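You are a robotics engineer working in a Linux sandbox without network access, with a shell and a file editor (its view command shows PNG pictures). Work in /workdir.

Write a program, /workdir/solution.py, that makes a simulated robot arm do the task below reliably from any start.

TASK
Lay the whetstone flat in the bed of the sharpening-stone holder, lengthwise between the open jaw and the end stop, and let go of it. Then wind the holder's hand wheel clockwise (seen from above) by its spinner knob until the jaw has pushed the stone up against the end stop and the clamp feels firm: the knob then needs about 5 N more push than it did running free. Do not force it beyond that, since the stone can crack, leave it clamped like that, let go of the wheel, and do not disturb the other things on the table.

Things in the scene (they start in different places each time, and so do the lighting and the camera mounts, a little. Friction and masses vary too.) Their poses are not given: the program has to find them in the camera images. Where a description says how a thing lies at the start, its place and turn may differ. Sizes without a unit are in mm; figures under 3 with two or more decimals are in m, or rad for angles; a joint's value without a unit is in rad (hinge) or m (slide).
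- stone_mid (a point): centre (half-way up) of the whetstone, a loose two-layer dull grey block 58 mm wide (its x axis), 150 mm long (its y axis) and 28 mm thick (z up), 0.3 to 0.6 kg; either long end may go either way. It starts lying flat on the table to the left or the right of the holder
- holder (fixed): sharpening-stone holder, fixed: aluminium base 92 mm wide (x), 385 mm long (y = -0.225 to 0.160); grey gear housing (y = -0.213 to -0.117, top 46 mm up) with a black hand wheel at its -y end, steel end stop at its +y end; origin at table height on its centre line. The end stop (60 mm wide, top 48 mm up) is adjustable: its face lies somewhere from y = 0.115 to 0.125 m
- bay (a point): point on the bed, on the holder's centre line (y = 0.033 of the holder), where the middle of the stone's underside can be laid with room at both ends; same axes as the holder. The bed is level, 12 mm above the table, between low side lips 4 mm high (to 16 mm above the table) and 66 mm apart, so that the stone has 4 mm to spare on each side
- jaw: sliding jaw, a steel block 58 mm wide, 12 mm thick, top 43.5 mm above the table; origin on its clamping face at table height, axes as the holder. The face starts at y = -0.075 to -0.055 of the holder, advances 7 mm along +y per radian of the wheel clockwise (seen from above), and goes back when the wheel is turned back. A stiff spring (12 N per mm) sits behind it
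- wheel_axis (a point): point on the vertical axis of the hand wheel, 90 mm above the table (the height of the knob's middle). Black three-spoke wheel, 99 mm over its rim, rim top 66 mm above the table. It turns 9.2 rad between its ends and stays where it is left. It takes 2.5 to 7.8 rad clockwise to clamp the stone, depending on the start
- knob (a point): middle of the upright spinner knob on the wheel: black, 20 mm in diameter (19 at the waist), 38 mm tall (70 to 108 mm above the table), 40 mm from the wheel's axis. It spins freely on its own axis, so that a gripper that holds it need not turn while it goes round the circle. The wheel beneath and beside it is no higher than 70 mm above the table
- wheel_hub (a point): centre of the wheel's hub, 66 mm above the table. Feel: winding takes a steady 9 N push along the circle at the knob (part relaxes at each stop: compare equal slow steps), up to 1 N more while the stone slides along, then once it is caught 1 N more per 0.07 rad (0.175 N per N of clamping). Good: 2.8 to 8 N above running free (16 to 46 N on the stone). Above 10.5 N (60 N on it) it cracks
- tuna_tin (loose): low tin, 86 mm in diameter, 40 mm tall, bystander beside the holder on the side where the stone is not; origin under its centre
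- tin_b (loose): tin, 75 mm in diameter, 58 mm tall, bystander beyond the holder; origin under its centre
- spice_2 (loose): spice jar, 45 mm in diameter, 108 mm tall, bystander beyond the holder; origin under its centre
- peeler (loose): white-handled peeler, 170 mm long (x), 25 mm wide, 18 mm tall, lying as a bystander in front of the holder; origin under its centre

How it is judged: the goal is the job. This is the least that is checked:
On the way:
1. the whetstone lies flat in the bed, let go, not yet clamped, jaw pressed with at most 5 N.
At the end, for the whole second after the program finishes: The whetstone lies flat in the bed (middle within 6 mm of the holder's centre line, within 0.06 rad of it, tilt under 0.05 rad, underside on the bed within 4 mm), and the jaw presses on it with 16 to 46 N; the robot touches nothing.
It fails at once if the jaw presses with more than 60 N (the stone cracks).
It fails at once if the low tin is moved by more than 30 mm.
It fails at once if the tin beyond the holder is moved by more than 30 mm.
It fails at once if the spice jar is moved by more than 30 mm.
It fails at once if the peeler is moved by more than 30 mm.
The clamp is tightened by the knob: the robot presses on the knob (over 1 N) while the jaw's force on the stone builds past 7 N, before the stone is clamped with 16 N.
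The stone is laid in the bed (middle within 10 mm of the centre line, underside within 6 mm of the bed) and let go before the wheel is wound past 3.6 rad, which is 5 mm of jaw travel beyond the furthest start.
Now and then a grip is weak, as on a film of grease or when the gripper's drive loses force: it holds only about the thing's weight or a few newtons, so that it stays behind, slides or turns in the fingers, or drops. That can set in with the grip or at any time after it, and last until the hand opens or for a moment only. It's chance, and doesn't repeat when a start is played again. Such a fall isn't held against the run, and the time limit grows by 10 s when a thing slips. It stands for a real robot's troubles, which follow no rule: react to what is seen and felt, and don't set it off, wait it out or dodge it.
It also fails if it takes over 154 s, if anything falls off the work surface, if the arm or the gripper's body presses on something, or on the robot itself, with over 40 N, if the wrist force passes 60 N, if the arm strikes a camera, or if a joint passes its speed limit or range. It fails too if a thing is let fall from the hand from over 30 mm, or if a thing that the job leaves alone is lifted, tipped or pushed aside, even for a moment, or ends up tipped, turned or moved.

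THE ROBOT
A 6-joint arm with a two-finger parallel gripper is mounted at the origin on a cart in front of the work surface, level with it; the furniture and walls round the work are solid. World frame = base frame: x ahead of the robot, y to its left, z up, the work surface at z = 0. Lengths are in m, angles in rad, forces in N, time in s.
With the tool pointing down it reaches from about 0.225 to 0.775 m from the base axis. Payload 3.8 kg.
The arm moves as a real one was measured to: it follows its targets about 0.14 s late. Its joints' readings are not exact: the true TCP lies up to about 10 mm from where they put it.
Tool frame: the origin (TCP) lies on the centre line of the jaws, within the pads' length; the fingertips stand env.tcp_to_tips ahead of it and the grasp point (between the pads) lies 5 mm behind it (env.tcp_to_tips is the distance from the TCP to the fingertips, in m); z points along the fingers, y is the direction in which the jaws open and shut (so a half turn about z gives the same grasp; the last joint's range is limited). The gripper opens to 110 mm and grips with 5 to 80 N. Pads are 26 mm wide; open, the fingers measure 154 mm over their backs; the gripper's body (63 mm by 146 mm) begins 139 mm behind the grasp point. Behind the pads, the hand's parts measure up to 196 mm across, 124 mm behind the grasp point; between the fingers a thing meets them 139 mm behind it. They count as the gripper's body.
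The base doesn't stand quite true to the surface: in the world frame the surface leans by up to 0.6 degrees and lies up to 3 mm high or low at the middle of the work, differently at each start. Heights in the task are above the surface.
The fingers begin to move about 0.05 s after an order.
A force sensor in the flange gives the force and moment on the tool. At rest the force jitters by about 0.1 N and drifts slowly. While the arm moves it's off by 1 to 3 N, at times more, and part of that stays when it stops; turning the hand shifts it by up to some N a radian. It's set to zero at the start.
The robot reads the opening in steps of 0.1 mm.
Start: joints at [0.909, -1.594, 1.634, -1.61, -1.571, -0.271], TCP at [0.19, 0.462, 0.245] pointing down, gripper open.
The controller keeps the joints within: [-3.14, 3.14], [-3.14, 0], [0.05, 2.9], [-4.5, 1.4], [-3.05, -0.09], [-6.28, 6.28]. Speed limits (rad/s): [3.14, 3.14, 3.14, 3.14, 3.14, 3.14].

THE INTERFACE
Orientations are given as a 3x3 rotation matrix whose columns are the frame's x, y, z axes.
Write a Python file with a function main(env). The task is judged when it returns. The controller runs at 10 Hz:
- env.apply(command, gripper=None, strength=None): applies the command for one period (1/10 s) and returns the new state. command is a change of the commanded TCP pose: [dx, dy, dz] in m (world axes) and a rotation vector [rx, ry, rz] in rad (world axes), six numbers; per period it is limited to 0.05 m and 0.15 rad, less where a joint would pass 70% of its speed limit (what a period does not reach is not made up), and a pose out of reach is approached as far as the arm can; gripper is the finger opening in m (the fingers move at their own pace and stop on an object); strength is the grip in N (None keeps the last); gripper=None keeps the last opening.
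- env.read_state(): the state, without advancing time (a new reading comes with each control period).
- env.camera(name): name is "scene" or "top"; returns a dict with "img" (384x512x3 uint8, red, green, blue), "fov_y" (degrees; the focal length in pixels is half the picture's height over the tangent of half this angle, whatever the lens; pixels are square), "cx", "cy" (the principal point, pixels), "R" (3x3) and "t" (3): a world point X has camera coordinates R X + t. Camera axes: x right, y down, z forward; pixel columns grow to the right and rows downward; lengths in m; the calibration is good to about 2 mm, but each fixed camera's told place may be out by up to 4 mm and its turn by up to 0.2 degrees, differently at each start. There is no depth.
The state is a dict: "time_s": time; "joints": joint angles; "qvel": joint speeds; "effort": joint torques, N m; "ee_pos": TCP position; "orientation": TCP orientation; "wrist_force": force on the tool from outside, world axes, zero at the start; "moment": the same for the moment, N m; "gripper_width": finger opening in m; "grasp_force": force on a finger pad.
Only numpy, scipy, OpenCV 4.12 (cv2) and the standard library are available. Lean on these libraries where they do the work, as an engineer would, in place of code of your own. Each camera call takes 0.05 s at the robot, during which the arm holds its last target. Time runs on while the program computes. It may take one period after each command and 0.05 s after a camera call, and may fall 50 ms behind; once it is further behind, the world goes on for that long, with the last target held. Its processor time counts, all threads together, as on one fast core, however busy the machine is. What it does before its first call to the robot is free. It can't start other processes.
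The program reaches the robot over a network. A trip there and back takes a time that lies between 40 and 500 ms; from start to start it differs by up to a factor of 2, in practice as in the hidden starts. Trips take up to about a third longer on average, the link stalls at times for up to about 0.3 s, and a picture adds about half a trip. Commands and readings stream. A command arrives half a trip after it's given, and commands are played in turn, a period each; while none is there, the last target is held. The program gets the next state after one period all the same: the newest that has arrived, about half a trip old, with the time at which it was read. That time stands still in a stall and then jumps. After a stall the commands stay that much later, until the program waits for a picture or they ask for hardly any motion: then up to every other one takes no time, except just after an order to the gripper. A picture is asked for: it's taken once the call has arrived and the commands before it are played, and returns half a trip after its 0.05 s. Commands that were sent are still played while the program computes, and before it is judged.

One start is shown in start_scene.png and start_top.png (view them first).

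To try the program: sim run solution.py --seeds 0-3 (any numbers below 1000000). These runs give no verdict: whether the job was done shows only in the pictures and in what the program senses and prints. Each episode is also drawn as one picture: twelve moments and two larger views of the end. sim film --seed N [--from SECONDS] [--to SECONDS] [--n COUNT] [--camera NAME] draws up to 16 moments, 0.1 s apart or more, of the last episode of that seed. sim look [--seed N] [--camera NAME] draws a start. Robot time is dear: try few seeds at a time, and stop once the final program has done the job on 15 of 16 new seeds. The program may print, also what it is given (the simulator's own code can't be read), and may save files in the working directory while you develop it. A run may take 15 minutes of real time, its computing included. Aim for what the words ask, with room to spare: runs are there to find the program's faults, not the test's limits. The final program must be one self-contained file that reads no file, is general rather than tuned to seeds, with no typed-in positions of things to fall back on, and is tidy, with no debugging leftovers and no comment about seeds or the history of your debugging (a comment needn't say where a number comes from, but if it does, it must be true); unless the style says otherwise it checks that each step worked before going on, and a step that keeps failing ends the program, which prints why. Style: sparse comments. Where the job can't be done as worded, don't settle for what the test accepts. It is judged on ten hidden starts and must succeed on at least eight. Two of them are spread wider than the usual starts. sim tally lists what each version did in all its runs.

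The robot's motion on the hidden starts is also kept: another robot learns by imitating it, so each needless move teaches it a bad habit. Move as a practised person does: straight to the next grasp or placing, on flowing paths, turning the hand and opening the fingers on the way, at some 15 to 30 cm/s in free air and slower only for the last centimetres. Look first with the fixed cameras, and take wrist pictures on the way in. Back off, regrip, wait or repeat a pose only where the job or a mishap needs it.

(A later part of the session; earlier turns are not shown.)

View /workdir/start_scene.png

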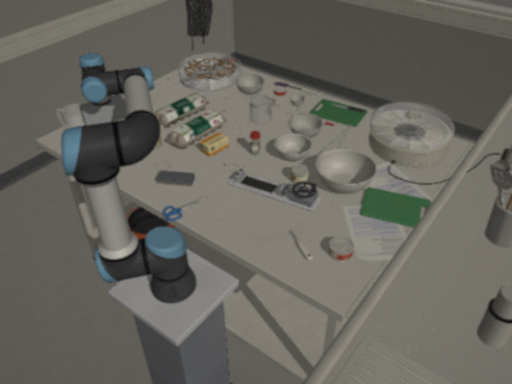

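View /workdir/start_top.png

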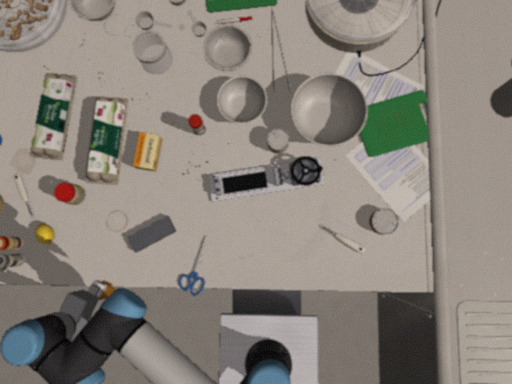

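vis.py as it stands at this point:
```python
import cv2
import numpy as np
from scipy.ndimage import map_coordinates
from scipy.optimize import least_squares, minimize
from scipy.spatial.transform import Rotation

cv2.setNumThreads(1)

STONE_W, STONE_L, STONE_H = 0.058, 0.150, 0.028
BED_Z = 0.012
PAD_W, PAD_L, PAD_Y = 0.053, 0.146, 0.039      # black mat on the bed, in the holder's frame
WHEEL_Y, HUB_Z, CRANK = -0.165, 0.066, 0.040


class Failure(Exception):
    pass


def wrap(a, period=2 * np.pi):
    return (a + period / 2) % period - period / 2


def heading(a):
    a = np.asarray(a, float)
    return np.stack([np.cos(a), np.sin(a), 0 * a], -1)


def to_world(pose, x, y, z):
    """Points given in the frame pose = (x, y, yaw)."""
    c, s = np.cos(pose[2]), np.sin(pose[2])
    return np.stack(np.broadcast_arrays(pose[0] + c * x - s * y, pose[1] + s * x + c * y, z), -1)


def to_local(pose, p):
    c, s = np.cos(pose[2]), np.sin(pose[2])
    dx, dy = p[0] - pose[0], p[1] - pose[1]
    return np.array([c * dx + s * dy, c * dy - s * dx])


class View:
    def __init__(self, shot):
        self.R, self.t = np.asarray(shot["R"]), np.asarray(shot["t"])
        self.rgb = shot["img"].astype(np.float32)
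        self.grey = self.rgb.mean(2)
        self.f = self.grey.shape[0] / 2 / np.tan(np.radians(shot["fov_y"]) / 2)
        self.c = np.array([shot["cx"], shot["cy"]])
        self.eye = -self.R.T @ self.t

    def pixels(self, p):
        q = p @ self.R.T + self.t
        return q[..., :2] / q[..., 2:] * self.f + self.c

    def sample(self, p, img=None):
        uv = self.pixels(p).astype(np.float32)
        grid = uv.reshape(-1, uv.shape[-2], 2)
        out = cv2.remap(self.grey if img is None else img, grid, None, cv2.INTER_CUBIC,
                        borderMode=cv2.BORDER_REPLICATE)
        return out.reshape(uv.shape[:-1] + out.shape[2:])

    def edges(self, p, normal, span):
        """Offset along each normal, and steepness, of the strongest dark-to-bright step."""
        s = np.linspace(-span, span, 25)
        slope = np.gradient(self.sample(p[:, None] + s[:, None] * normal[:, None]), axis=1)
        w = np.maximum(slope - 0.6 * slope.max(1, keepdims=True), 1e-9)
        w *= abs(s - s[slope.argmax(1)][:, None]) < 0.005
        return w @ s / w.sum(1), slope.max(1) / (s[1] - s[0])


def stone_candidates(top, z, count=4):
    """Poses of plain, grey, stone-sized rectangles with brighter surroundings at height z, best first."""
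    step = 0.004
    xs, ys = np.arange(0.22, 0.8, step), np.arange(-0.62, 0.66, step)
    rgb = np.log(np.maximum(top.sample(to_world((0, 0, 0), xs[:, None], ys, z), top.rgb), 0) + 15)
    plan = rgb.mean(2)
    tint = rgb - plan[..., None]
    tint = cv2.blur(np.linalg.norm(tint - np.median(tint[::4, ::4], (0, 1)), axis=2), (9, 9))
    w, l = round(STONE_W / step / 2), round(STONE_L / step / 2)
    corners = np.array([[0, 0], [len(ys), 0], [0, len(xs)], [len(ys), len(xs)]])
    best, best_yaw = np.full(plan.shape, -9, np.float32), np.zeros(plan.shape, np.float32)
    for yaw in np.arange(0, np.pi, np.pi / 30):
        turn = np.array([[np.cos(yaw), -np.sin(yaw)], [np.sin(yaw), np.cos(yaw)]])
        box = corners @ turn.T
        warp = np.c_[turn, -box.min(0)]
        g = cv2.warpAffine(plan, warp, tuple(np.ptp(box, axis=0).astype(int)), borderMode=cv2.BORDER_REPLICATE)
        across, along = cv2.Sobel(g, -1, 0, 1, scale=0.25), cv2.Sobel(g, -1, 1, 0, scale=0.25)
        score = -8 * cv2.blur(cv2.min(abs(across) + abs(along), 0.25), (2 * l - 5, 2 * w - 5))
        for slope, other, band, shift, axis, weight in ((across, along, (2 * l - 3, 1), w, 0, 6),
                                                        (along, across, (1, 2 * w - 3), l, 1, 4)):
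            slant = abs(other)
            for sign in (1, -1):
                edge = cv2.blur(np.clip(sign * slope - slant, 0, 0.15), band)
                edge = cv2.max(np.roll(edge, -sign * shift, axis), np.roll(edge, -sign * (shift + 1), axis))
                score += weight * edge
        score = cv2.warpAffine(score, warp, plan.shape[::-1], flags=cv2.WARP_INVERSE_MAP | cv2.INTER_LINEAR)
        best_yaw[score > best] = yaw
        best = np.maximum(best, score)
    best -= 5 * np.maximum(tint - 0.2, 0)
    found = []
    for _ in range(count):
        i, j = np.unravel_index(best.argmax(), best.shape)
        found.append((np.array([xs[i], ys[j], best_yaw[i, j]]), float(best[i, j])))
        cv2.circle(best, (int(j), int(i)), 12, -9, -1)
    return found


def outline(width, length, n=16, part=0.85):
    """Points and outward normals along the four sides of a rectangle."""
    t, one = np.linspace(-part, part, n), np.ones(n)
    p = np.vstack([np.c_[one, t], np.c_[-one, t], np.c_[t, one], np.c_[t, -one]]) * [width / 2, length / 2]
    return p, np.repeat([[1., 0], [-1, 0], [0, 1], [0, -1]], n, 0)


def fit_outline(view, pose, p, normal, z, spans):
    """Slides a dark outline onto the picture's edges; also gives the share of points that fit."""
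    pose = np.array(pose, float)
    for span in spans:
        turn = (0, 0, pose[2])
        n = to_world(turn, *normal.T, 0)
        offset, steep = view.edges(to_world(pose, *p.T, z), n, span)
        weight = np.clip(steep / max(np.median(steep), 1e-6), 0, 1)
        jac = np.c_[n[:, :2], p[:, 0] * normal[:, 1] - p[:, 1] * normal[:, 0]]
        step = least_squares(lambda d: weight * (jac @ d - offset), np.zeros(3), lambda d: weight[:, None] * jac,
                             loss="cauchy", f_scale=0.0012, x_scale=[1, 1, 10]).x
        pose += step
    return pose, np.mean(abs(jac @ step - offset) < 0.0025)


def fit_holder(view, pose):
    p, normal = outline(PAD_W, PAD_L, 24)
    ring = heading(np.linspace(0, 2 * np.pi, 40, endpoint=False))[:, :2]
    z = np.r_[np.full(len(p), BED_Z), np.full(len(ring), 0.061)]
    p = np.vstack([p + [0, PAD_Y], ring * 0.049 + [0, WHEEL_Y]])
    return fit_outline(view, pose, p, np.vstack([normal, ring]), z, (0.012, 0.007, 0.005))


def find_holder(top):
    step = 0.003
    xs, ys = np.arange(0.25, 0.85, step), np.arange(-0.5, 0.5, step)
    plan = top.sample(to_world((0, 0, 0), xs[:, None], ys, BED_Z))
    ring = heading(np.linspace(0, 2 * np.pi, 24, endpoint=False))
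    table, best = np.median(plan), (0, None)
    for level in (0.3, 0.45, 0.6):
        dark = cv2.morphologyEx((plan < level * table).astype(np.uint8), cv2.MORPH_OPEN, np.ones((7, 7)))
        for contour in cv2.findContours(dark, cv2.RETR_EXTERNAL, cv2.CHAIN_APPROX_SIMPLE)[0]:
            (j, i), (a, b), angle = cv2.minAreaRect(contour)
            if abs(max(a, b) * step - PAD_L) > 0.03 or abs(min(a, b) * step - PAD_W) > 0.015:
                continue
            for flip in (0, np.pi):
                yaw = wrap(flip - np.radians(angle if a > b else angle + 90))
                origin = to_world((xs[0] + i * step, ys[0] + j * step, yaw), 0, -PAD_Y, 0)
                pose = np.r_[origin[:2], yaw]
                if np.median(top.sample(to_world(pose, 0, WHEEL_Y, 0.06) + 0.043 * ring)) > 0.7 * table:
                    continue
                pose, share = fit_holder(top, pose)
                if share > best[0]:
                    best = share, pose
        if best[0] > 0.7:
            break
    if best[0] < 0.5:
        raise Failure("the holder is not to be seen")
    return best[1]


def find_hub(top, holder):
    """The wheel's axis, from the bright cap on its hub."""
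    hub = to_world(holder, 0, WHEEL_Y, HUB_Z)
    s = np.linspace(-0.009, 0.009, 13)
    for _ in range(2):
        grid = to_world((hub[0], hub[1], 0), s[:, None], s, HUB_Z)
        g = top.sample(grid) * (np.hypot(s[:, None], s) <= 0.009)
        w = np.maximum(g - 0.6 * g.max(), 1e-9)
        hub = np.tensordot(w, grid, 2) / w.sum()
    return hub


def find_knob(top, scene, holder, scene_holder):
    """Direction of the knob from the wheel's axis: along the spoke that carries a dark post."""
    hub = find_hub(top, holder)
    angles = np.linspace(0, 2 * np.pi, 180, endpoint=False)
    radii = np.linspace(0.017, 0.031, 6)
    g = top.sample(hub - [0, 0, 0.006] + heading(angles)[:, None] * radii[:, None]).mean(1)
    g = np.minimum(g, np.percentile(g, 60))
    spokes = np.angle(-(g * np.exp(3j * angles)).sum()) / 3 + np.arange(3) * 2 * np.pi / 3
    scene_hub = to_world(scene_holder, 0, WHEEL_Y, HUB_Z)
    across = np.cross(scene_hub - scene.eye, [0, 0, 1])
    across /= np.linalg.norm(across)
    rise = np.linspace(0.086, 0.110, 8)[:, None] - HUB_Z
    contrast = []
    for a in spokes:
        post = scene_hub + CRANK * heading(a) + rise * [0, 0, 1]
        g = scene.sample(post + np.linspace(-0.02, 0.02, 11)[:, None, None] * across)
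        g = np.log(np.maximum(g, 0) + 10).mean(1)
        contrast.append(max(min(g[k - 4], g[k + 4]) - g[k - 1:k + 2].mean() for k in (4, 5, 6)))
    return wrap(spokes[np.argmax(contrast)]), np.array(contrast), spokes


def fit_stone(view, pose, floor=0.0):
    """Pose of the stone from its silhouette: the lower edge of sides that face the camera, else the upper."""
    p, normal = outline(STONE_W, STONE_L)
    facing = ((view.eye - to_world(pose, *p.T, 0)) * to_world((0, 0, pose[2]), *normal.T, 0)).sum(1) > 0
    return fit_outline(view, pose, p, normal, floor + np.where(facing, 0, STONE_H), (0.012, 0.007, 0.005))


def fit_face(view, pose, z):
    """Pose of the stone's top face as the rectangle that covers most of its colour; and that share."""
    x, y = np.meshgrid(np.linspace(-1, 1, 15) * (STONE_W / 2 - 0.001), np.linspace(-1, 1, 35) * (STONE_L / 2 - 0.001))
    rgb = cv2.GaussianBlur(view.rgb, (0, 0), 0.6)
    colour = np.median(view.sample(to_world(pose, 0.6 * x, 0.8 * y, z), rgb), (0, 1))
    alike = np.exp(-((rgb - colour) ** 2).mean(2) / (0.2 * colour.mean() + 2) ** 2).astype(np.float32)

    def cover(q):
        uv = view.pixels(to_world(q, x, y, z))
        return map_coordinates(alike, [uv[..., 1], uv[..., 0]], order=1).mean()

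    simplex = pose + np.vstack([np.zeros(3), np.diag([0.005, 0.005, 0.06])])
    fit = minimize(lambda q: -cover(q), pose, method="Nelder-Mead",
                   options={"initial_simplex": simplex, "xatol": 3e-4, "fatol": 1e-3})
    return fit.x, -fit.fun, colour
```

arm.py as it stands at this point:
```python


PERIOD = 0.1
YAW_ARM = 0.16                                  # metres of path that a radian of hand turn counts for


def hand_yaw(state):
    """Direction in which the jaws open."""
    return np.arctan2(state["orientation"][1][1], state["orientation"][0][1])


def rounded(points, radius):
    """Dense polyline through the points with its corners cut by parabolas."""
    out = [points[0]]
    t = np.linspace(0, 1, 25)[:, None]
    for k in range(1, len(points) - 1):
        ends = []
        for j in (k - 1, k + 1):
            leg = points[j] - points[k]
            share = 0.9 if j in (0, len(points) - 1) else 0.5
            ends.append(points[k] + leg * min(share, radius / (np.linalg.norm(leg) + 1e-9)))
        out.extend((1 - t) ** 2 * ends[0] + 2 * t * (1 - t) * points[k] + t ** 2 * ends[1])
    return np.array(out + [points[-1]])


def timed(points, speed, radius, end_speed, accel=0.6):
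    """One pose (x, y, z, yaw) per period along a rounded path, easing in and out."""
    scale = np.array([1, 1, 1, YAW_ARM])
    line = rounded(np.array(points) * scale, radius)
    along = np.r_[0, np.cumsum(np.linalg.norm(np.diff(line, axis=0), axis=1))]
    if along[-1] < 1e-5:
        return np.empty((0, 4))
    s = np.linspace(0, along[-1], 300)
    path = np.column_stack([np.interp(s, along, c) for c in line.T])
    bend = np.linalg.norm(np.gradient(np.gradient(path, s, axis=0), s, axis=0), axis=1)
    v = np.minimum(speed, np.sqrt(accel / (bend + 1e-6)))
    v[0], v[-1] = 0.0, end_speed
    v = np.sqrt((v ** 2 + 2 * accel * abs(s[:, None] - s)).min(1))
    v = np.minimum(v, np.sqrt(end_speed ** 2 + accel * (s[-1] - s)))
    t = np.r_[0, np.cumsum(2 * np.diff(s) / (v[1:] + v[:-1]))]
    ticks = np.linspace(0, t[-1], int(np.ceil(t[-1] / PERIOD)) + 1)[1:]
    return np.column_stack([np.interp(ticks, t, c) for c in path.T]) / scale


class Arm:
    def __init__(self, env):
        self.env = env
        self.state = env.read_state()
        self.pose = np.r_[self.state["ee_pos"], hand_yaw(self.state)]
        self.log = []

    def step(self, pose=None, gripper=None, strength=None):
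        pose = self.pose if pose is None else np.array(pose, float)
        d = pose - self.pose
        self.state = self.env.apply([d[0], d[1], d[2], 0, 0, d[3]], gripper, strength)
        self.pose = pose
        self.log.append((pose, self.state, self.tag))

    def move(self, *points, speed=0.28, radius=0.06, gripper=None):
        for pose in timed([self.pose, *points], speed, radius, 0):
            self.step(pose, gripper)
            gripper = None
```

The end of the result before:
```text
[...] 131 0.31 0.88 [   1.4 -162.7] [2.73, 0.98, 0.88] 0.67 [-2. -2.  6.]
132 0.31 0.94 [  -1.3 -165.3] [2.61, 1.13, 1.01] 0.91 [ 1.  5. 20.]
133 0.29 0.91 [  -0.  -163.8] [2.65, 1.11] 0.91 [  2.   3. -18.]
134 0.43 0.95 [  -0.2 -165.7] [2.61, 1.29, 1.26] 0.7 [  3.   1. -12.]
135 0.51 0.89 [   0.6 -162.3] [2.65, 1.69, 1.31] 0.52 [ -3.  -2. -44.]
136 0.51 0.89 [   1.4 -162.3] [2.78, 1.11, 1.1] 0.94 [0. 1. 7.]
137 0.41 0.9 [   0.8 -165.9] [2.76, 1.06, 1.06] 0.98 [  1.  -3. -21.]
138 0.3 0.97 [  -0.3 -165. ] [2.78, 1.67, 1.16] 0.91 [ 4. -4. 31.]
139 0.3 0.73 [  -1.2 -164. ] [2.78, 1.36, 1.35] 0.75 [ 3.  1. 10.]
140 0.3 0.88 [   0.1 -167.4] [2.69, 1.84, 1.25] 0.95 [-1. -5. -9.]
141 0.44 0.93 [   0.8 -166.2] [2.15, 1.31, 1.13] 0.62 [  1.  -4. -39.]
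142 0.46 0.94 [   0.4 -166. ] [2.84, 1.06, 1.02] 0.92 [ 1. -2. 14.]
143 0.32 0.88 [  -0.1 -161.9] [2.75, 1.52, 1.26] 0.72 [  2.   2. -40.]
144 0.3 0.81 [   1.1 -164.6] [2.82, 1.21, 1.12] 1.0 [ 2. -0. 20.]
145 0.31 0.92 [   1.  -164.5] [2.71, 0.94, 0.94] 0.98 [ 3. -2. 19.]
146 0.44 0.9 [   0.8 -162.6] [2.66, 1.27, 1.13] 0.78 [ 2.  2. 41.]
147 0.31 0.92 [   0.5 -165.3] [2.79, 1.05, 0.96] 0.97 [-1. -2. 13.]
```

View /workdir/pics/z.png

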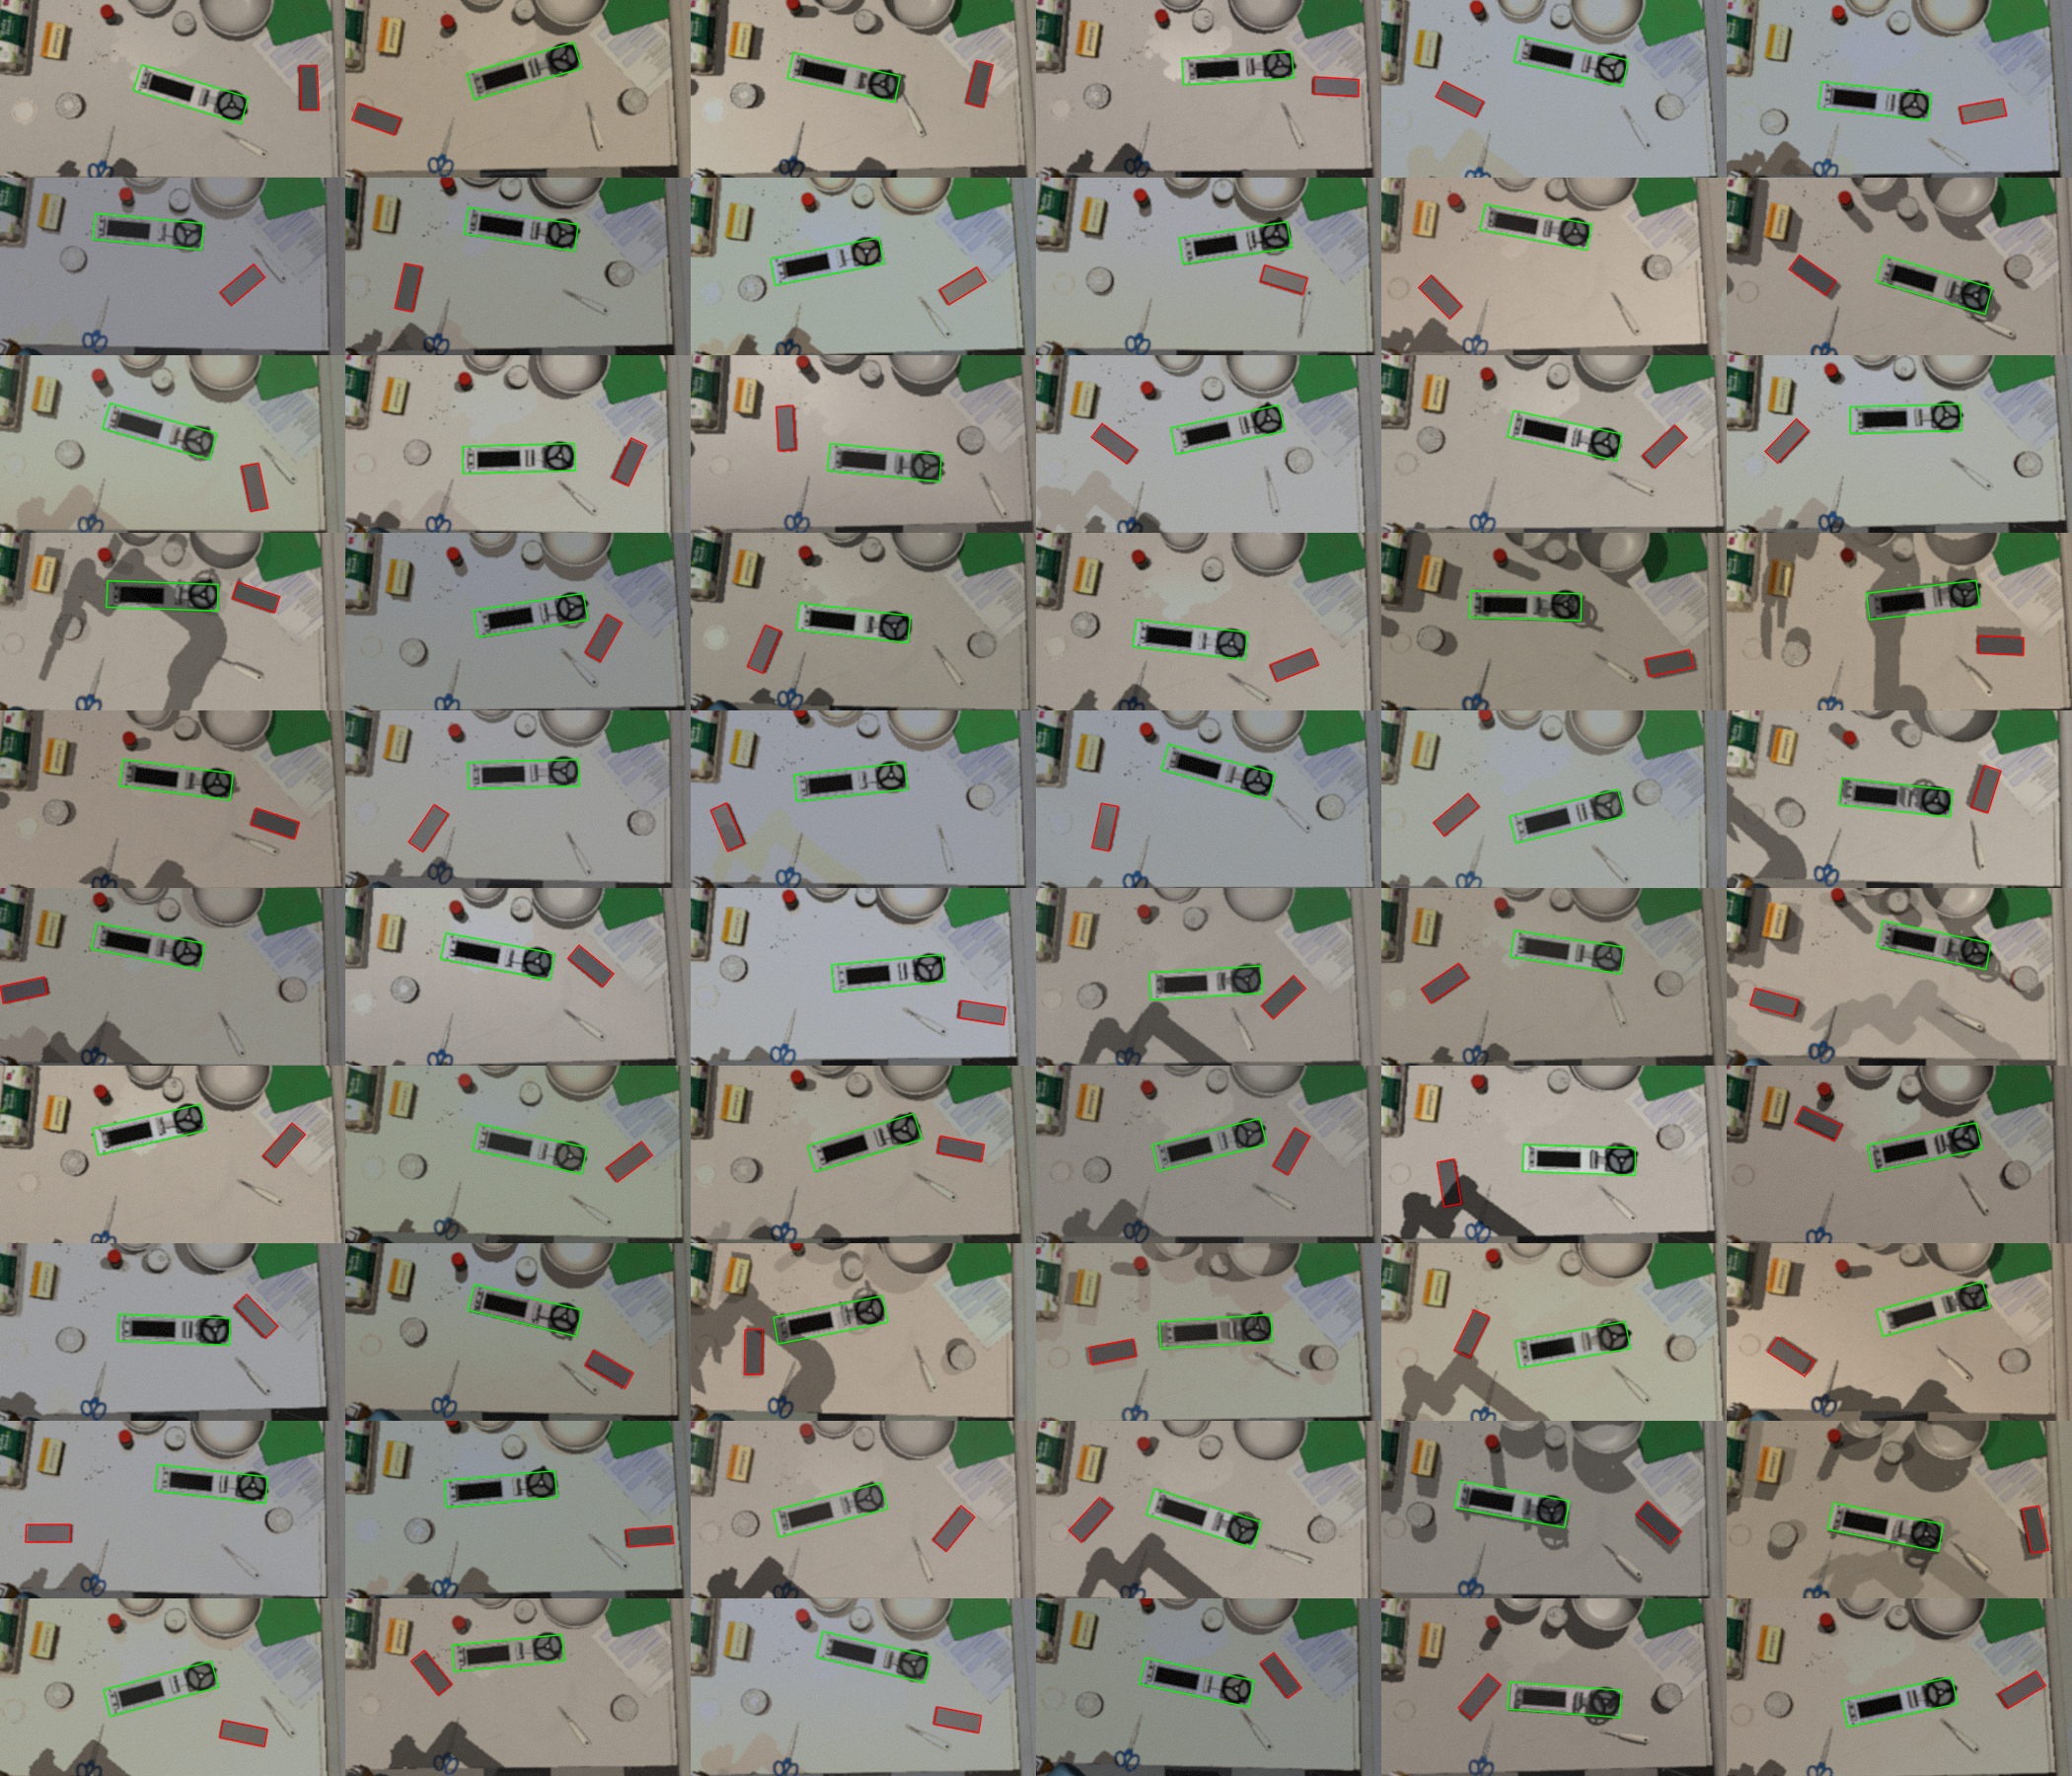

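```bash
cd /workdir; python3 - <<'E'
s=open('vis.py').read()
s=s[:s.index('def fit_face')].replace("from scipy.ndimage import map_coordinates\n","")
open('a_vis.py','w').write(s)
E
cat > b_vis.py <<'E'
def find_stone(top, holder):
    """Pose of the stone, and the height of what it lies on."""
    for pose, score in stone_candidates(top, STONE_H):
        colour = np.median(top.sample(to_world(pose, *outline(0.03, 0.12)[0].T, STONE_H)))
        x, y = to_local(holder, pose)
        on_mat = abs(x) < 0.01 and abs(y - PAD_Y) < 0.02 and colour < 0.4 * np.median(top.grey)
        if score > 1.4 and not on_mat:
            floor = BED_Z if abs(x) < 0.06 and -0.13 < y < 0.18 else 0.0
            guess = pose + np.r_[(top.eye - to_world(pose, 0, 0, 0))[:2] * floor / top.eye[2], 0]
            return fit_stone(top, guess, floor)[0], floor, colour
    raise Failure("the stone is not to be seen lying flat")


def find_jars(top):
    """Places of the jars, from their red lids."""
    r, g, b = np.moveaxis(top.rgb, 2, 0)
    red = ((r > 2.2 * g) & (r > 2.2 * b) & (r > 40)).astype(np.uint8)
    _, _, stats, centres = cv2.connectedComponentsWithStats(red)
    return [top.ground(c, 0.108) for c, area in zip(centres[1:], stats[1:, cv2.CC_STAT_AREA]) if area > 60]


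def hidden_by_arm(view, state):
    """Mask of the pixels that the wrist and the hand hide."""
    tcp, frame, base = state["ee_pos"], state["orientation"], state["joints"][0]
    wrist = tcp - WRIST * frame[:, 2]
    left = heading(base + np.pi / 2)
    inward = np.cross(left, frame[:, 2])
    knuckle = wrist + 0.1 * inward / np.linalg.norm(inward)
    mask = np.zeros(view.grey.shape, np.uint8)
    for a, b in ((tcp - 0.23 * frame[:, 2], wrist), (wrist, knuckle), (knuckle + 0.02 * left, knuckle - 0.15 * left)):
        ends = np.rint(view.pixels(np.array([a, b]))).astype(int)
        cv2.line(mask, ends[0], ends[1], 1, int(0.085 * view.f / np.linalg.norm(a - view.eye)))
    for thick, across, near, far in ((0.036, 0.09, -0.125, -0.23), (0.016, 0.055, 0.015, -0.125)):
        box = np.array([[x, y, z] for x in (-thick, thick) for y in (-across, across) for z in (near, far)])
        corners = np.rint(view.pixels(tcp + box @ frame.T)).astype(np.int32)
        cv2.fillConvexPoly(mask, cv2.convexHull(corners), 1)
    return mask.astype(np.float32)


def stone_offset(top, empty, state, pose, underside, colour):
    """Offset (across, along) of the stone from pose, by painting it into the picture of the empty holder."""
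    xs, ys = np.arange(-0.062, 0.063, 0.002), np.arange(-0.104, 0.105, 0.002)
    grid = to_world(pose, xs[:, None], ys, underside + STONE_H)
    visible = (top.sample(grid, hidden_by_arm(top, state)) < 0.05).astype(np.float32)
    seen, behind = np.log(np.maximum(top.sample(grid), 0) + 15), np.maximum(empty.sample(grid), 0)
    eye, sink = to_local(pose, top.eye), STONE_H / (top.eye[2] - underside)

    def cover(s, centre, size, towards):
        face = centre + np.array([-size, size]) / 2
        foot = face + (towards - face) * sink
        return [((np.tanh((s - a) / 0.0033) - np.tanh((s - b) / 0.0033)) / 2).astype(np.float32)
                for a, b in (face, (min(face[0], foot[0]), max(face[1], foot[1])))]

    def misfit(d):
        (face_x, body_x), (face_y, body_y) = cover(xs, d[0], STONE_W, eye[0]), cover(ys, d[1], STONE_L, eye[1])
        face, body = face_x[:, None] * face_y, body_x[:, None] * body_y
        error = seen - np.log(behind * (1 - body) + np.float32(colour) * (0.55 * body + 0.45 * face) + 15)
        slope = cv2.Sobel(error, -1, 1, 0, scale=0.25) ** 2 + cv2.Sobel(error, -1, 0, 1, scale=0.25) ** 2
        # A shadow can make a pixel darker than painted, but never brighter.
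        level = np.where(error > 0, 0.5, 0.1) * error ** 2 / (error ** 2 + 0.15 ** 2)
        return float((visible * (np.log1p(slope / 0.08 ** 2) + level)).sum())

    steps = np.arange(-0.021, 0.022, 0.003)
    trials = np.array([[x, y] for x in steps for y in steps])
    start = trials[np.argmin([misfit(d) for d in trials])]
    fit = minimize(misfit, start, method="Nelder-Mead",
                   options={"initial_simplex": start + [[0, 0], [0.002, 0], [0, 0.002]], "xatol": 1e-4, "fatol": 1})
    return fit.x, misfit((1, 1)) - fit.fun


E
cat > c_arm.py <<'E'
def hand_frame(pose):
    """Tool orientation for a pose (x, y, z, yaw of the jaws' line, lean about that line)."""
    down = np.array([[0, 1, 0], [1, 0, 0], [0, 0, -1]])
    return Rotation.from_euler("ZX", pose[3:]) * Rotation.from_matrix(down)


def rounded(points, radius):
    """Dense polyline through the points with its corners cut by parabolas."""
    points = np.array(points) * PATH_SCALE
    radii = np.broadcast_to(radius, max(len(points) - 2, 1))
    out, t = [points[0]], np.linspace(0, 1, 40)[:, None]
    for k in range(1, len(points) - 1):
        ends = []
        for j in (k - 1, k + 1):
            leg = points[j] - points[k]
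            share = 0.9 if j in (0, len(points) - 1) else 0.5
            ends.append(points[k] + leg * min(share, radii[k - 1] / (np.linalg.norm(leg) + 1e-9)))
        out.extend((1 - t) ** 2 * ends[0] + 2 * t * (1 - t) * points[k] + t ** 2 * ends[1])
    line = np.array(out + [points[-1]])
    along = np.r_[0, np.cumsum(np.linalg.norm(np.diff(line, axis=0), axis=1))]
    s = np.linspace(0, along[-1], 120)
    return s, np.column_stack([np.interp(s, along, c) for c in line.T])


def timed(points, radius, speed=0.28, accel=0.6):
    """One pose per period along a rounded path, easing in and out."""
    s, path = rounded(points, radius)
    if s[-1] < 1e-5:
        return []
    bend = np.linalg.norm(np.gradient(np.gradient(path, s, axis=0), s, axis=0), axis=1)
    v = np.minimum(speed, np.sqrt(1.5 * accel / (bend + 1e-6)))
    v[0] = 0.0
    v = np.sqrt(np.minimum((v ** 2 + 2 * accel * abs(s[:, None] - s)).min(1), accel * (s[-1] - s)))
    t = np.r_[0, np.cumsum(2 * np.diff(s) / (v[1:] + v[:-1]))]
    ticks = np.linspace(0, t[-1], int(np.ceil(t[-1] / PERIOD)) + 1)[1:]
    return np.column_stack([np.interp(ticks, t, c) for c in path.T]) / PATH_SCALE


class Arm:
    """Keeps the commanded pose; the state that comes back runs most of a second behind it."""

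    def __init__(self, env):
        self.env = env
        self.state = env.read_state()
        jaws = self.state["orientation"][:, 1]
        self.pose = np.r_[self.state["ee_pos"], np.arctan2(jaws[1], jaws[0]), 0]

    def step(self, pose=None, gripper=None, strength=None):
        pose = self.pose if pose is None else np.array(pose, float)
        turn = (hand_frame(pose) * hand_frame(self.pose).inv()).as_rotvec()
        self.state = self.env.apply(np.r_[pose[:3] - self.pose[:3], turn], gripper, strength)
        self.pose = pose

    def move(self, *points, radius=0.06, gripper=None, watch=None):
        for pose in timed([self.pose, *points], radius):
            self.step(pose, gripper)
            gripper = None
            if watch:
                watch()

    def at(self, z):
        return np.r_[self.pose[:2], z, self.pose[3:]]

    def hold(self, periods):
        for _ in range(periods):
            self.step()

    def wait(self, done, periods=25):
        for _ in range(periods):
            if done(self.state):
                return True
            self.step()
        return False

    def settle(self):
        self.wait(lambda s: np.linalg.norm(s["ee_pos"] - self.pose[:3]) < 0.0006, 14)

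    def look(self, *names):
        views = [View(self.env.camera(name)) for name in names]
        self.state = self.env.read_state()
        return views

    def wrench(self):
        return np.r_[self.state["wrist_force"], self.state["moment"]]

    def close(self, strength):
        """Shuts the fingers; gives the wrench from just before they met anything."""
        self.hold(2)
        self.step(gripper=0.0, strength=strength)
        opening, free = self.state["gripper_width"], self.wrench()
        for _ in range(25):
            width = self.state["gripper_width"]
            self.step()
            if self.state["gripper_width"] > opening - 0.002:
                free = self.wrench()
            elif abs(self.state["gripper_width"] - width) < 0.0003 or self.state["grasp_force"] > 0.9 * strength:
                break
        return free

    def open(self, width):
        self.step(gripper=width)
        if not self.wait(lambda s: s["gripper_width"] > width - 0.004):
            raise Failure("the fingers do not open")


E
cat > d_job.py <<'E'
def clearance(path, things):
    """Least gap between the carried stone with the fingers, along a path, and round things."""
    gap = 1.0
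    for centre, radius in things:
        x, y = abs(to_local((path[:, 0], path[:, 1], path[:, 3]), centre))
        for half_x, half_y in ((STONE_W / 2, STONE_L / 2), (0.052, 0.03)):
            gap = min(gap, np.hypot(np.maximum(x - half_x, 0), np.maximum(y - half_y, 0)).min() - radius)
    return gap


class Job:
    def __init__(self, env):
        self.arm = Arm(env)
        self.empty, self.scene = self.arm.look("top", "scene")
        self.holder = find_holder(self.empty)
        self.scene_holder = fit_holder(self.scene, self.holder)[0]
        self.hub = find_hub(self.empty, self.holder)
        self.stone, self.floor, self.colour = find_stone(self.empty, self.holder)
        self.tall = [(self.hub, 0.06)] + [(p, 0.025) for p in find_jars(self.empty)]
        self.wound = wrap(self.holder[2] - find_knob(self.empty, self.scene, self.holder, self.scene_holder)[0] - 1.5) + 1.5
        self.bias = np.zeros(3)                 # arm's reading less the place seen, near the holder
        self.free_push = []

    def check_grip(self):
        if not STONE_W - 0.008 < self.arm.state["gripper_width"] < STONE_W + 0.004:
            raise Mishap("the stone is not in the fingers")

    def pick(self):
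        arm = self.arm
        turn = wrap(self.holder[2] - self.stone[2], np.pi)
        yaw = arm.pose[3] + wrap(self.stone[2] - arm.pose[3], np.pi)
        # Leaning towards the wheel's end, the wrist leaves half of the stone in the top camera's sight.
        lean = LEAN * np.sign(np.cos(yaw + turn - self.holder[2]))
        grasp = np.r_[self.stone[:2], self.floor + GRASP_Z, yaw, lean]
        rest = arm.wrench()
        arm.move(np.r_[grasp[:2], CLEAR_Z + 0.02, grasp[3:]], grasp, radius=0.09, gripper=0.09)
        self.dev_table()
        if (arm.close(STONE_GRIP) - rest)[2] > 6:
            arm.open(0.08)
            arm.move(arm.at(arm.pose[2] + 0.01))
            arm.close(STONE_GRIP)
        self.check_grip()
        self.hang = arm.pose[2] - self.floor    # height of the TCP's reading over the stone's underside
        return yaw + turn

    def route(self, goal):
        """Shortest low way to the goal that clears the wheel and the jars, else one over them."""
        start, lifted = self.arm.pose, self.arm.at(goal[2])
        need = min(0.022, clearance(start[None], self.tall) - 0.002)
        vias = to_world(self.holder, np.arange(-0.2, -0.03, 0.04)[:, None], np.arange(-0.24, 0.25, 0.06), 0)
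        vias = vias.reshape(-1, 3)[:, :2]
        first, second = np.linalg.norm(vias - start[:2], axis=1), np.linalg.norm(vias - goal[:2], axis=1)
        routes = [([lifted, goal], 0.04)]
        for k in np.argsort(first + second):
            via = np.r_[vias[k], (lifted + (goal - lifted) * first[k] / (first[k] + second[k]))[2:]]
            routes.append(([lifted, via, goal], (0.04, 0.12)))
        for points, radius in routes:
            if clearance(rounded([start, *points], radius)[1] / PATH_SCALE, self.tall) >= need:
                return points, radius
        high = self.hang + CLEAR_Z
        return [self.arm.at(high), np.r_[goal[:2], high, goal[3:]], goal], 0.03

    def carry(self, yaw):
        """Brings the stone over the bed, sees where it hangs, and gives the pose that lays it down."""
        arm = self.arm
        bay = to_world(self.holder, 0, BAY_Y, 0)
        points, radius = self.route(np.r_[bay[:2], self.hang + CARRY_Z, yaw, arm.pose[4]])
        arm.move(*points, radius=radius, watch=self.check_grip)
        arm.hold(3)
        top, = arm.look("top")
        self.check_grip()
        offset, gain = stone_offset(top, self.empty, arm.state, np.r_[bay[:2], self.holder[2]], CARRY_Z, self.colour)
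        print(f"stone hangs {offset * 1e3} mm off the bay", gain)
        place = to_world(self.holder, -offset[0], BAY_Y - offset[1], self.hang + BED_Z)
        return np.r_[place, arm.pose[3:]]

    def touch_down(self, free, lowest):
        """Lowers the stone until it bears; gives the height and where under the stone it is borne."""
        arm = self.arm
        while (arm.wrench() - free)[2] < 3:
            self.check_grip()
            if arm.pose[2] < lowest:
                raise Mishap("the stone does not come to rest")
            lead = arm.state["ee_pos"][2] - arm.pose[2]
            arm.step(arm.at(arm.pose[2] - np.clip((0.0036 - lead) / 3, 0, 0.0004)))
        height = arm.state["ee_pos"][2]
        return height

    def support(self, free):
        arm = self.arm
        force, moment = np.split(arm.wrench() - free, 2)
        lever = WRIST * arm.state["orientation"][:, 2] - [0, 0, self.hang]
        moment = moment - np.cross(lever, force)
        return to_local((0, 0, self.holder[2]), np.array([-moment[1], moment[0]]) / force[2])

    def lay(self, place):
        arm = self.arm
        free = arm.wrench()
        arm.move(np.r_[place[:2], self.hang + CARRY_Z - 0.012, place[3:]], place + [0, 0, 0.008, 0, 0],
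                 watch=self.check_grip)
        height = self.touch_down(free, place[2] - 0.015)
        self.dev_lips(free, place, height)
        arm.open(0.074)
        self.laid = arm.pose.copy()

    def knob_pose(self, z):
        knob = self.hub + CRANK * heading(self.holder[2] - self.wound)
        return np.r_[np.r_[knob[:2], z] + self.bias, self.arm.pose[3], 0]

    def leave_stone(self):
        """Goes over the knob and checks from there that the stone lies in the bed."""
        arm = self.arm
        bay = np.r_[to_world(self.holder, 0, BAY_Y, 0)[:2], self.holder[2]]
        across = heading(self.holder[2])
        self.bias = across * to_local(bay, self.laid)[0]
        over = self.knob_pose(CLEAR_Z)
        arm.move(np.r_[arm.pose[:2], CLEAR_Z, arm.pose[3], 0.6 * arm.pose[4]], over, radius=0.07)
        arm.step(gripper=KNOB_OPENING)
        arm.hold(2)
        top, scene = arm.look("top", "scene")
        offset, gain = stone_offset(top, self.empty, arm.state, bay, BED_Z, self.colour)
        print(f"stone lies {offset * 1e3} mm off the bay", gain)
        self.bias -= across * offset[0]
        self.bias[2] = self.dev_z

    def take_knob(self):
        arm = self.arm
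        goal = self.knob_pose(KNOB_Z)
        arm.move(np.r_[goal[:2], CLEAR_Z - 0.005, goal[3:]], goal, radius=0.05, gripper=KNOB_OPENING)
        free = arm.close(KNOB_GRIP)
        if not 0.01 < arm.state["gripper_width"] < 0.023:
            raise Mishap("the knob is not in the fingers")
        return free

    def wind(self, free):
        """Winds until the push on the knob stands FIRM above the free-running push."""
        arm, yaw = self.arm, self.holder[2]
        centre = arm.pose[:3] - CRANK * heading(yaw - self.wound)
        start = order = self.wound
        width = arm.state["gripper_width"]
        rate, goal, slack, recent = 0.0, LAST_CATCH + 0.6, 0, []
        for _ in range(400):
            p = arm.state["ee_pos"] - centre
            angle = order + wrap(yaw - np.arctan2(p[1], p[0]) - order)
            # The moment shows the push at the fingertips with far less noise than the force does.
            moment = (arm.wrench() - free)[3:]
            force = np.array([-moment[1], moment[0], 0]) / (WRIST + 0.008)
            outward = heading(yaw - angle)
            push, radial = force @ heading(yaw - angle + np.pi / 2), force @ outward
            running = angle > start + 0.06
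            slack = slack + 1 if running and push < 5 else 0
            if slack > 1 or abs(radial) > 25 or abs(arm.state["gripper_width"] - width) > 0.004:
                self.wound = (self.wound + order) / 2
                raise Mishap("the knob slipped")
            extra = 0.0
            if running and not slack:
                self.wound = angle
                if angle < FIRST_CATCH - 0.15:
                    self.free_push.append(push)
                else:
                    recent.append(push - np.median(self.free_push[-40:]))
                    extra = np.median(recent[-3:])
                    if min(recent[-2:]) > 1.2:
                        goal = angle + 0.012 + (FIRM - recent[-1]) / PUSH_PER_RAD
                    else:
                        goal = LAST_CATCH + 0.6
            if extra > FIRM - 0.5 and order - angle < 0.03:
                return extra
            if angle > LAST_CATCH + 0.5 and extra < 1.2:
                raise Failure("the jaw meets no stone")
            # Brisk while the stone cannot be caught yet, then never far ahead of what has been felt.
            limit = min(goal, max(FIRST_CATCH + 0.1, angle + LEAD))
            rate = min(rate + 0.025, np.clip(0.2 * (FIRST_CATCH - order), 0.028, 0.13), max(limit - order, 0) / 2)
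            order += rate
            centre += outward * np.clip(7e-6 * radial, -2e-4, 2e-4)
            arm.step(np.r_[centre + CRANK * heading(yaw - order), arm.pose[3:]])
            self.dev_wind(angle, order, push, radial, moment, force)
        raise Failure("the wheel does not turn")

    def run(self):
        self.lay(self.carry(self.pick()))
        self.leave_stone()
        extra = self.wind(self.take_knob())
        print(f"clamped at {self.wound:.2f} rad, {extra:.1f} N above running free")
        self.arm.open(KNOB_OPENING)
        self.arm.move(self.arm.at(CLEAR_Z + 0.02))
        self.arm.settle()
E
python3 - <<'E'
s=open('a_vis.py').read()
s=s.replace('''

class Failure(Exception):
    pass
''','''BAY_Y = 0.030

PERIOD = 0.1
PATH_SCALE = np.array([1, 1, 1, 0.2, 0.2])      # metres of path per metre or radian of pose
WRIST = 0.321                                   # from the TCP back to the point the moment refers to
LEAN = 0.26
GRASP_Z, CARRY_Z, KNOB_Z, CLEAR_Z = 0.029, 0.068, 0.096, 0.145
STONE_GRIP, KNOB_GRIP, KNOB_OPENING = 25, 30, 0.05

FIRST_CATCH, LAST_CATCH = 5.71, 7.14            # wheel angles between which the stone meets the end stop
PUSH_PER_RAD, FIRM, LEAD = 14.0, 5.0, 0.3


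class Failure(Exception):
    """The job cannot go on."""


class Mishap(Exception):
    """A step went wrong and may be tried again."""
''')
s=s.replace('''    def sample(''','''    def ground(self, uv, z):
        ray = np.r_[(uv - self.c) / self.f, 1] @ self.R
        return self.eye + ray * (z - self.eye[2]) / ray[2]

    def sample(''')
open('a_vis.py','w').write(s)
E
cat > e_dev.py <<'E'

import pickle,os
np.set_printoptions(suppress=True,precision=1)
L={'pics':[],'log':[],'wind':[]};TAG=['']
_step,_look=Arm.step,Arm.look
def step(self,*a,**k):
    _step(self,*a,**k);L['log'].append((self.pose,self.state,TAG[0]))
def look(self,*names):
    shots=[self.env.camera(n) for n in names];self.state=self.env.read_state()
    L['pics'].append((TAG[0],dict(zip(names,shots)),self.state,self.pose));return [View(s) for s in shots]
Arm.step,Arm.look=step,look
def tagged(n):
    f=getattr(Job,n)
    def g(self,*a,**k):
        TAG[0]=n;return f(self,*a,**k)
    setattr(Job,n,g)
for n in ('pick','carry','lay','leave_stone','take_knob','wind'):tagged(n)
def dev_table(self):
    arm=self.arm;z=arm.pose[2];arm.hold(8);f=arm.wrench()
    while (arm.wrench()-f)[2]<2.5 and arm.pose[2]>-.003:arm.step(arm.at(arm.pose[2]-.0004))
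    L['table']=arm.state['ee_pos'][2];self.dev_z=L['table']-.0165;print('table touch at',round(L['table']*1e3,1),'force',f[:3])
    arm.move(arm.at(z))
def dev_lips(self,free,place,height):
    arm=self.arm;ax=np.r_[heading(self.holder[2]),0,0];up=np.array([0,0,1,0,0])
    def rep(height):
        o=[]
        for i in range(8):
            arm.step();o.append((round((arm.wrench()-free)[2]),*(self.support(free)*1e3).round().tolist()))
        print('contact',round((height-place[2])*1e3,1),o[::2])
    rep(height);TAG[0]='lips';w=[];p0=arm.pose.copy()
    for sg in (1,-1):
        arm.move(np.r_[p0[:2],height+.0016,p0[3:]]);arm.settle();arm.hold(2);f=arm.wrench();hit=None
        for i in range(38):
            arm.step(arm.pose+sg*.00035*ax)
            if -sg*np.cross((arm.wrench()-f)[3:],[0,0,-1])@ax[:3]*-1>.5:hit=(arm.state['ee_pos']-place[:3])@ax[:3];break
        w.append(hit)
    print('lips',[None if k is None else round(k*1e3,1) for k in w]);L['lips']=w
    if None not in w: mid=np.mean(w)
    else: mid=0
    arm.move(np.r_[(place+mid*ax)[:2],height+.002,place[3:]]);arm.settle();TAG[0]='lay2'
    rep(self.touch_down(free,place[2]-.015));L['place']=place
Job.dev_table,Job.dev_lips=dev_table,dev_lips
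Job.dev_wind=lambda self,*a:L['wind'].append(a)
def main(env):
    job=Job(env)
    try: job.run()
    finally:
        L['job']={k:v for k,v in vars(job).items() if k not in('arm','empty','scene')}
        n='/workdir/data/d_%d_%d.pk'%(job.holder[0]*1e3,job.holder[1]*1e3);pickle.dump(L,open(n,'wb'));print(n)
E
cat a_vis.py b_vis.py c_arm.py d_job.py e_dev.py > ex.py; sim run ex.py --seeds 6-7
```

```text
seed 6: stopped at 77.40 s: the program stopped with an error, or used up its computing time (77.4 s, 0.19 s of it while the program computed)
  peaks (forces smoothed over 0.04 s; joint_speed as a share of its limit): {'wrist_N': 52.93, 'joint_speed': 0.41}
  printed:
    Traceback (most recent call last):
      File "/workdir/ex.py", line 629, in main
        try: job.run()
             ~~~~~~~^^
      File "/workdir/ex.py", line 579, in run
        extra = self.wind(self.take_knob())
      File "/workdir/ex.py", line 598, in g
        TAG[0]=n;return f(self,*a,**k)
                        ~^^^^^^^^^^^^^
      File "/workdir/ex.py", line 574, in wind
        raise Failure("the wheel does not turn")
    program.Failure: the wheel does not turn
    table touch at 22.7 force [-4.  -0.   1.7]
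    stone hangs [-4.3 -7.3] mm off the bay 1410.3941815937255
    contact 2.0 [(9, -3.0, -26.0), (11, 6.0, -13.0), (20, 7.0, -10.0), (24, 5.0, -6.0)]
    lips [None, None]
    contact 3.9 [(5, -62.0, -74.0), (5, -36.0, -75.0), (5, -29.0, -46.0), (5, -35.0, -48.0)]
    stone lies [-0.2  0.5] mm off the bay 4604.616174018893
    /workdir/data/d_632_111.pk
seed 7: stopped at 23.08 s: the force at the wrist passed 60 N (23.08 s, 0.17 s of it while the program computed)
  peaks (forces smoothed over 0.04 s; joint_speed as a share of its limit): {'wrist_N': 60.09, 'joint_speed': 0.17}
  printed:
    table touch at 25.2 force [-0.2 -3.  -0.8]
    stone hangs [-3.3 -2.5] mm off the bay 2207.494712441628
    contact 0.0 [(9, -1.0, 20.0), (14, -5.0, 17.0), (19, -7.0, 12.0), (26, -8.0, 11.0)]
    /workdir/data/d_638_-2.pk
seed 6 drawn, picture: /workdir/pics/film_16_6.png
seed 7 drawn, picture: /workdir/pics/film_16_7.png
2 run
```

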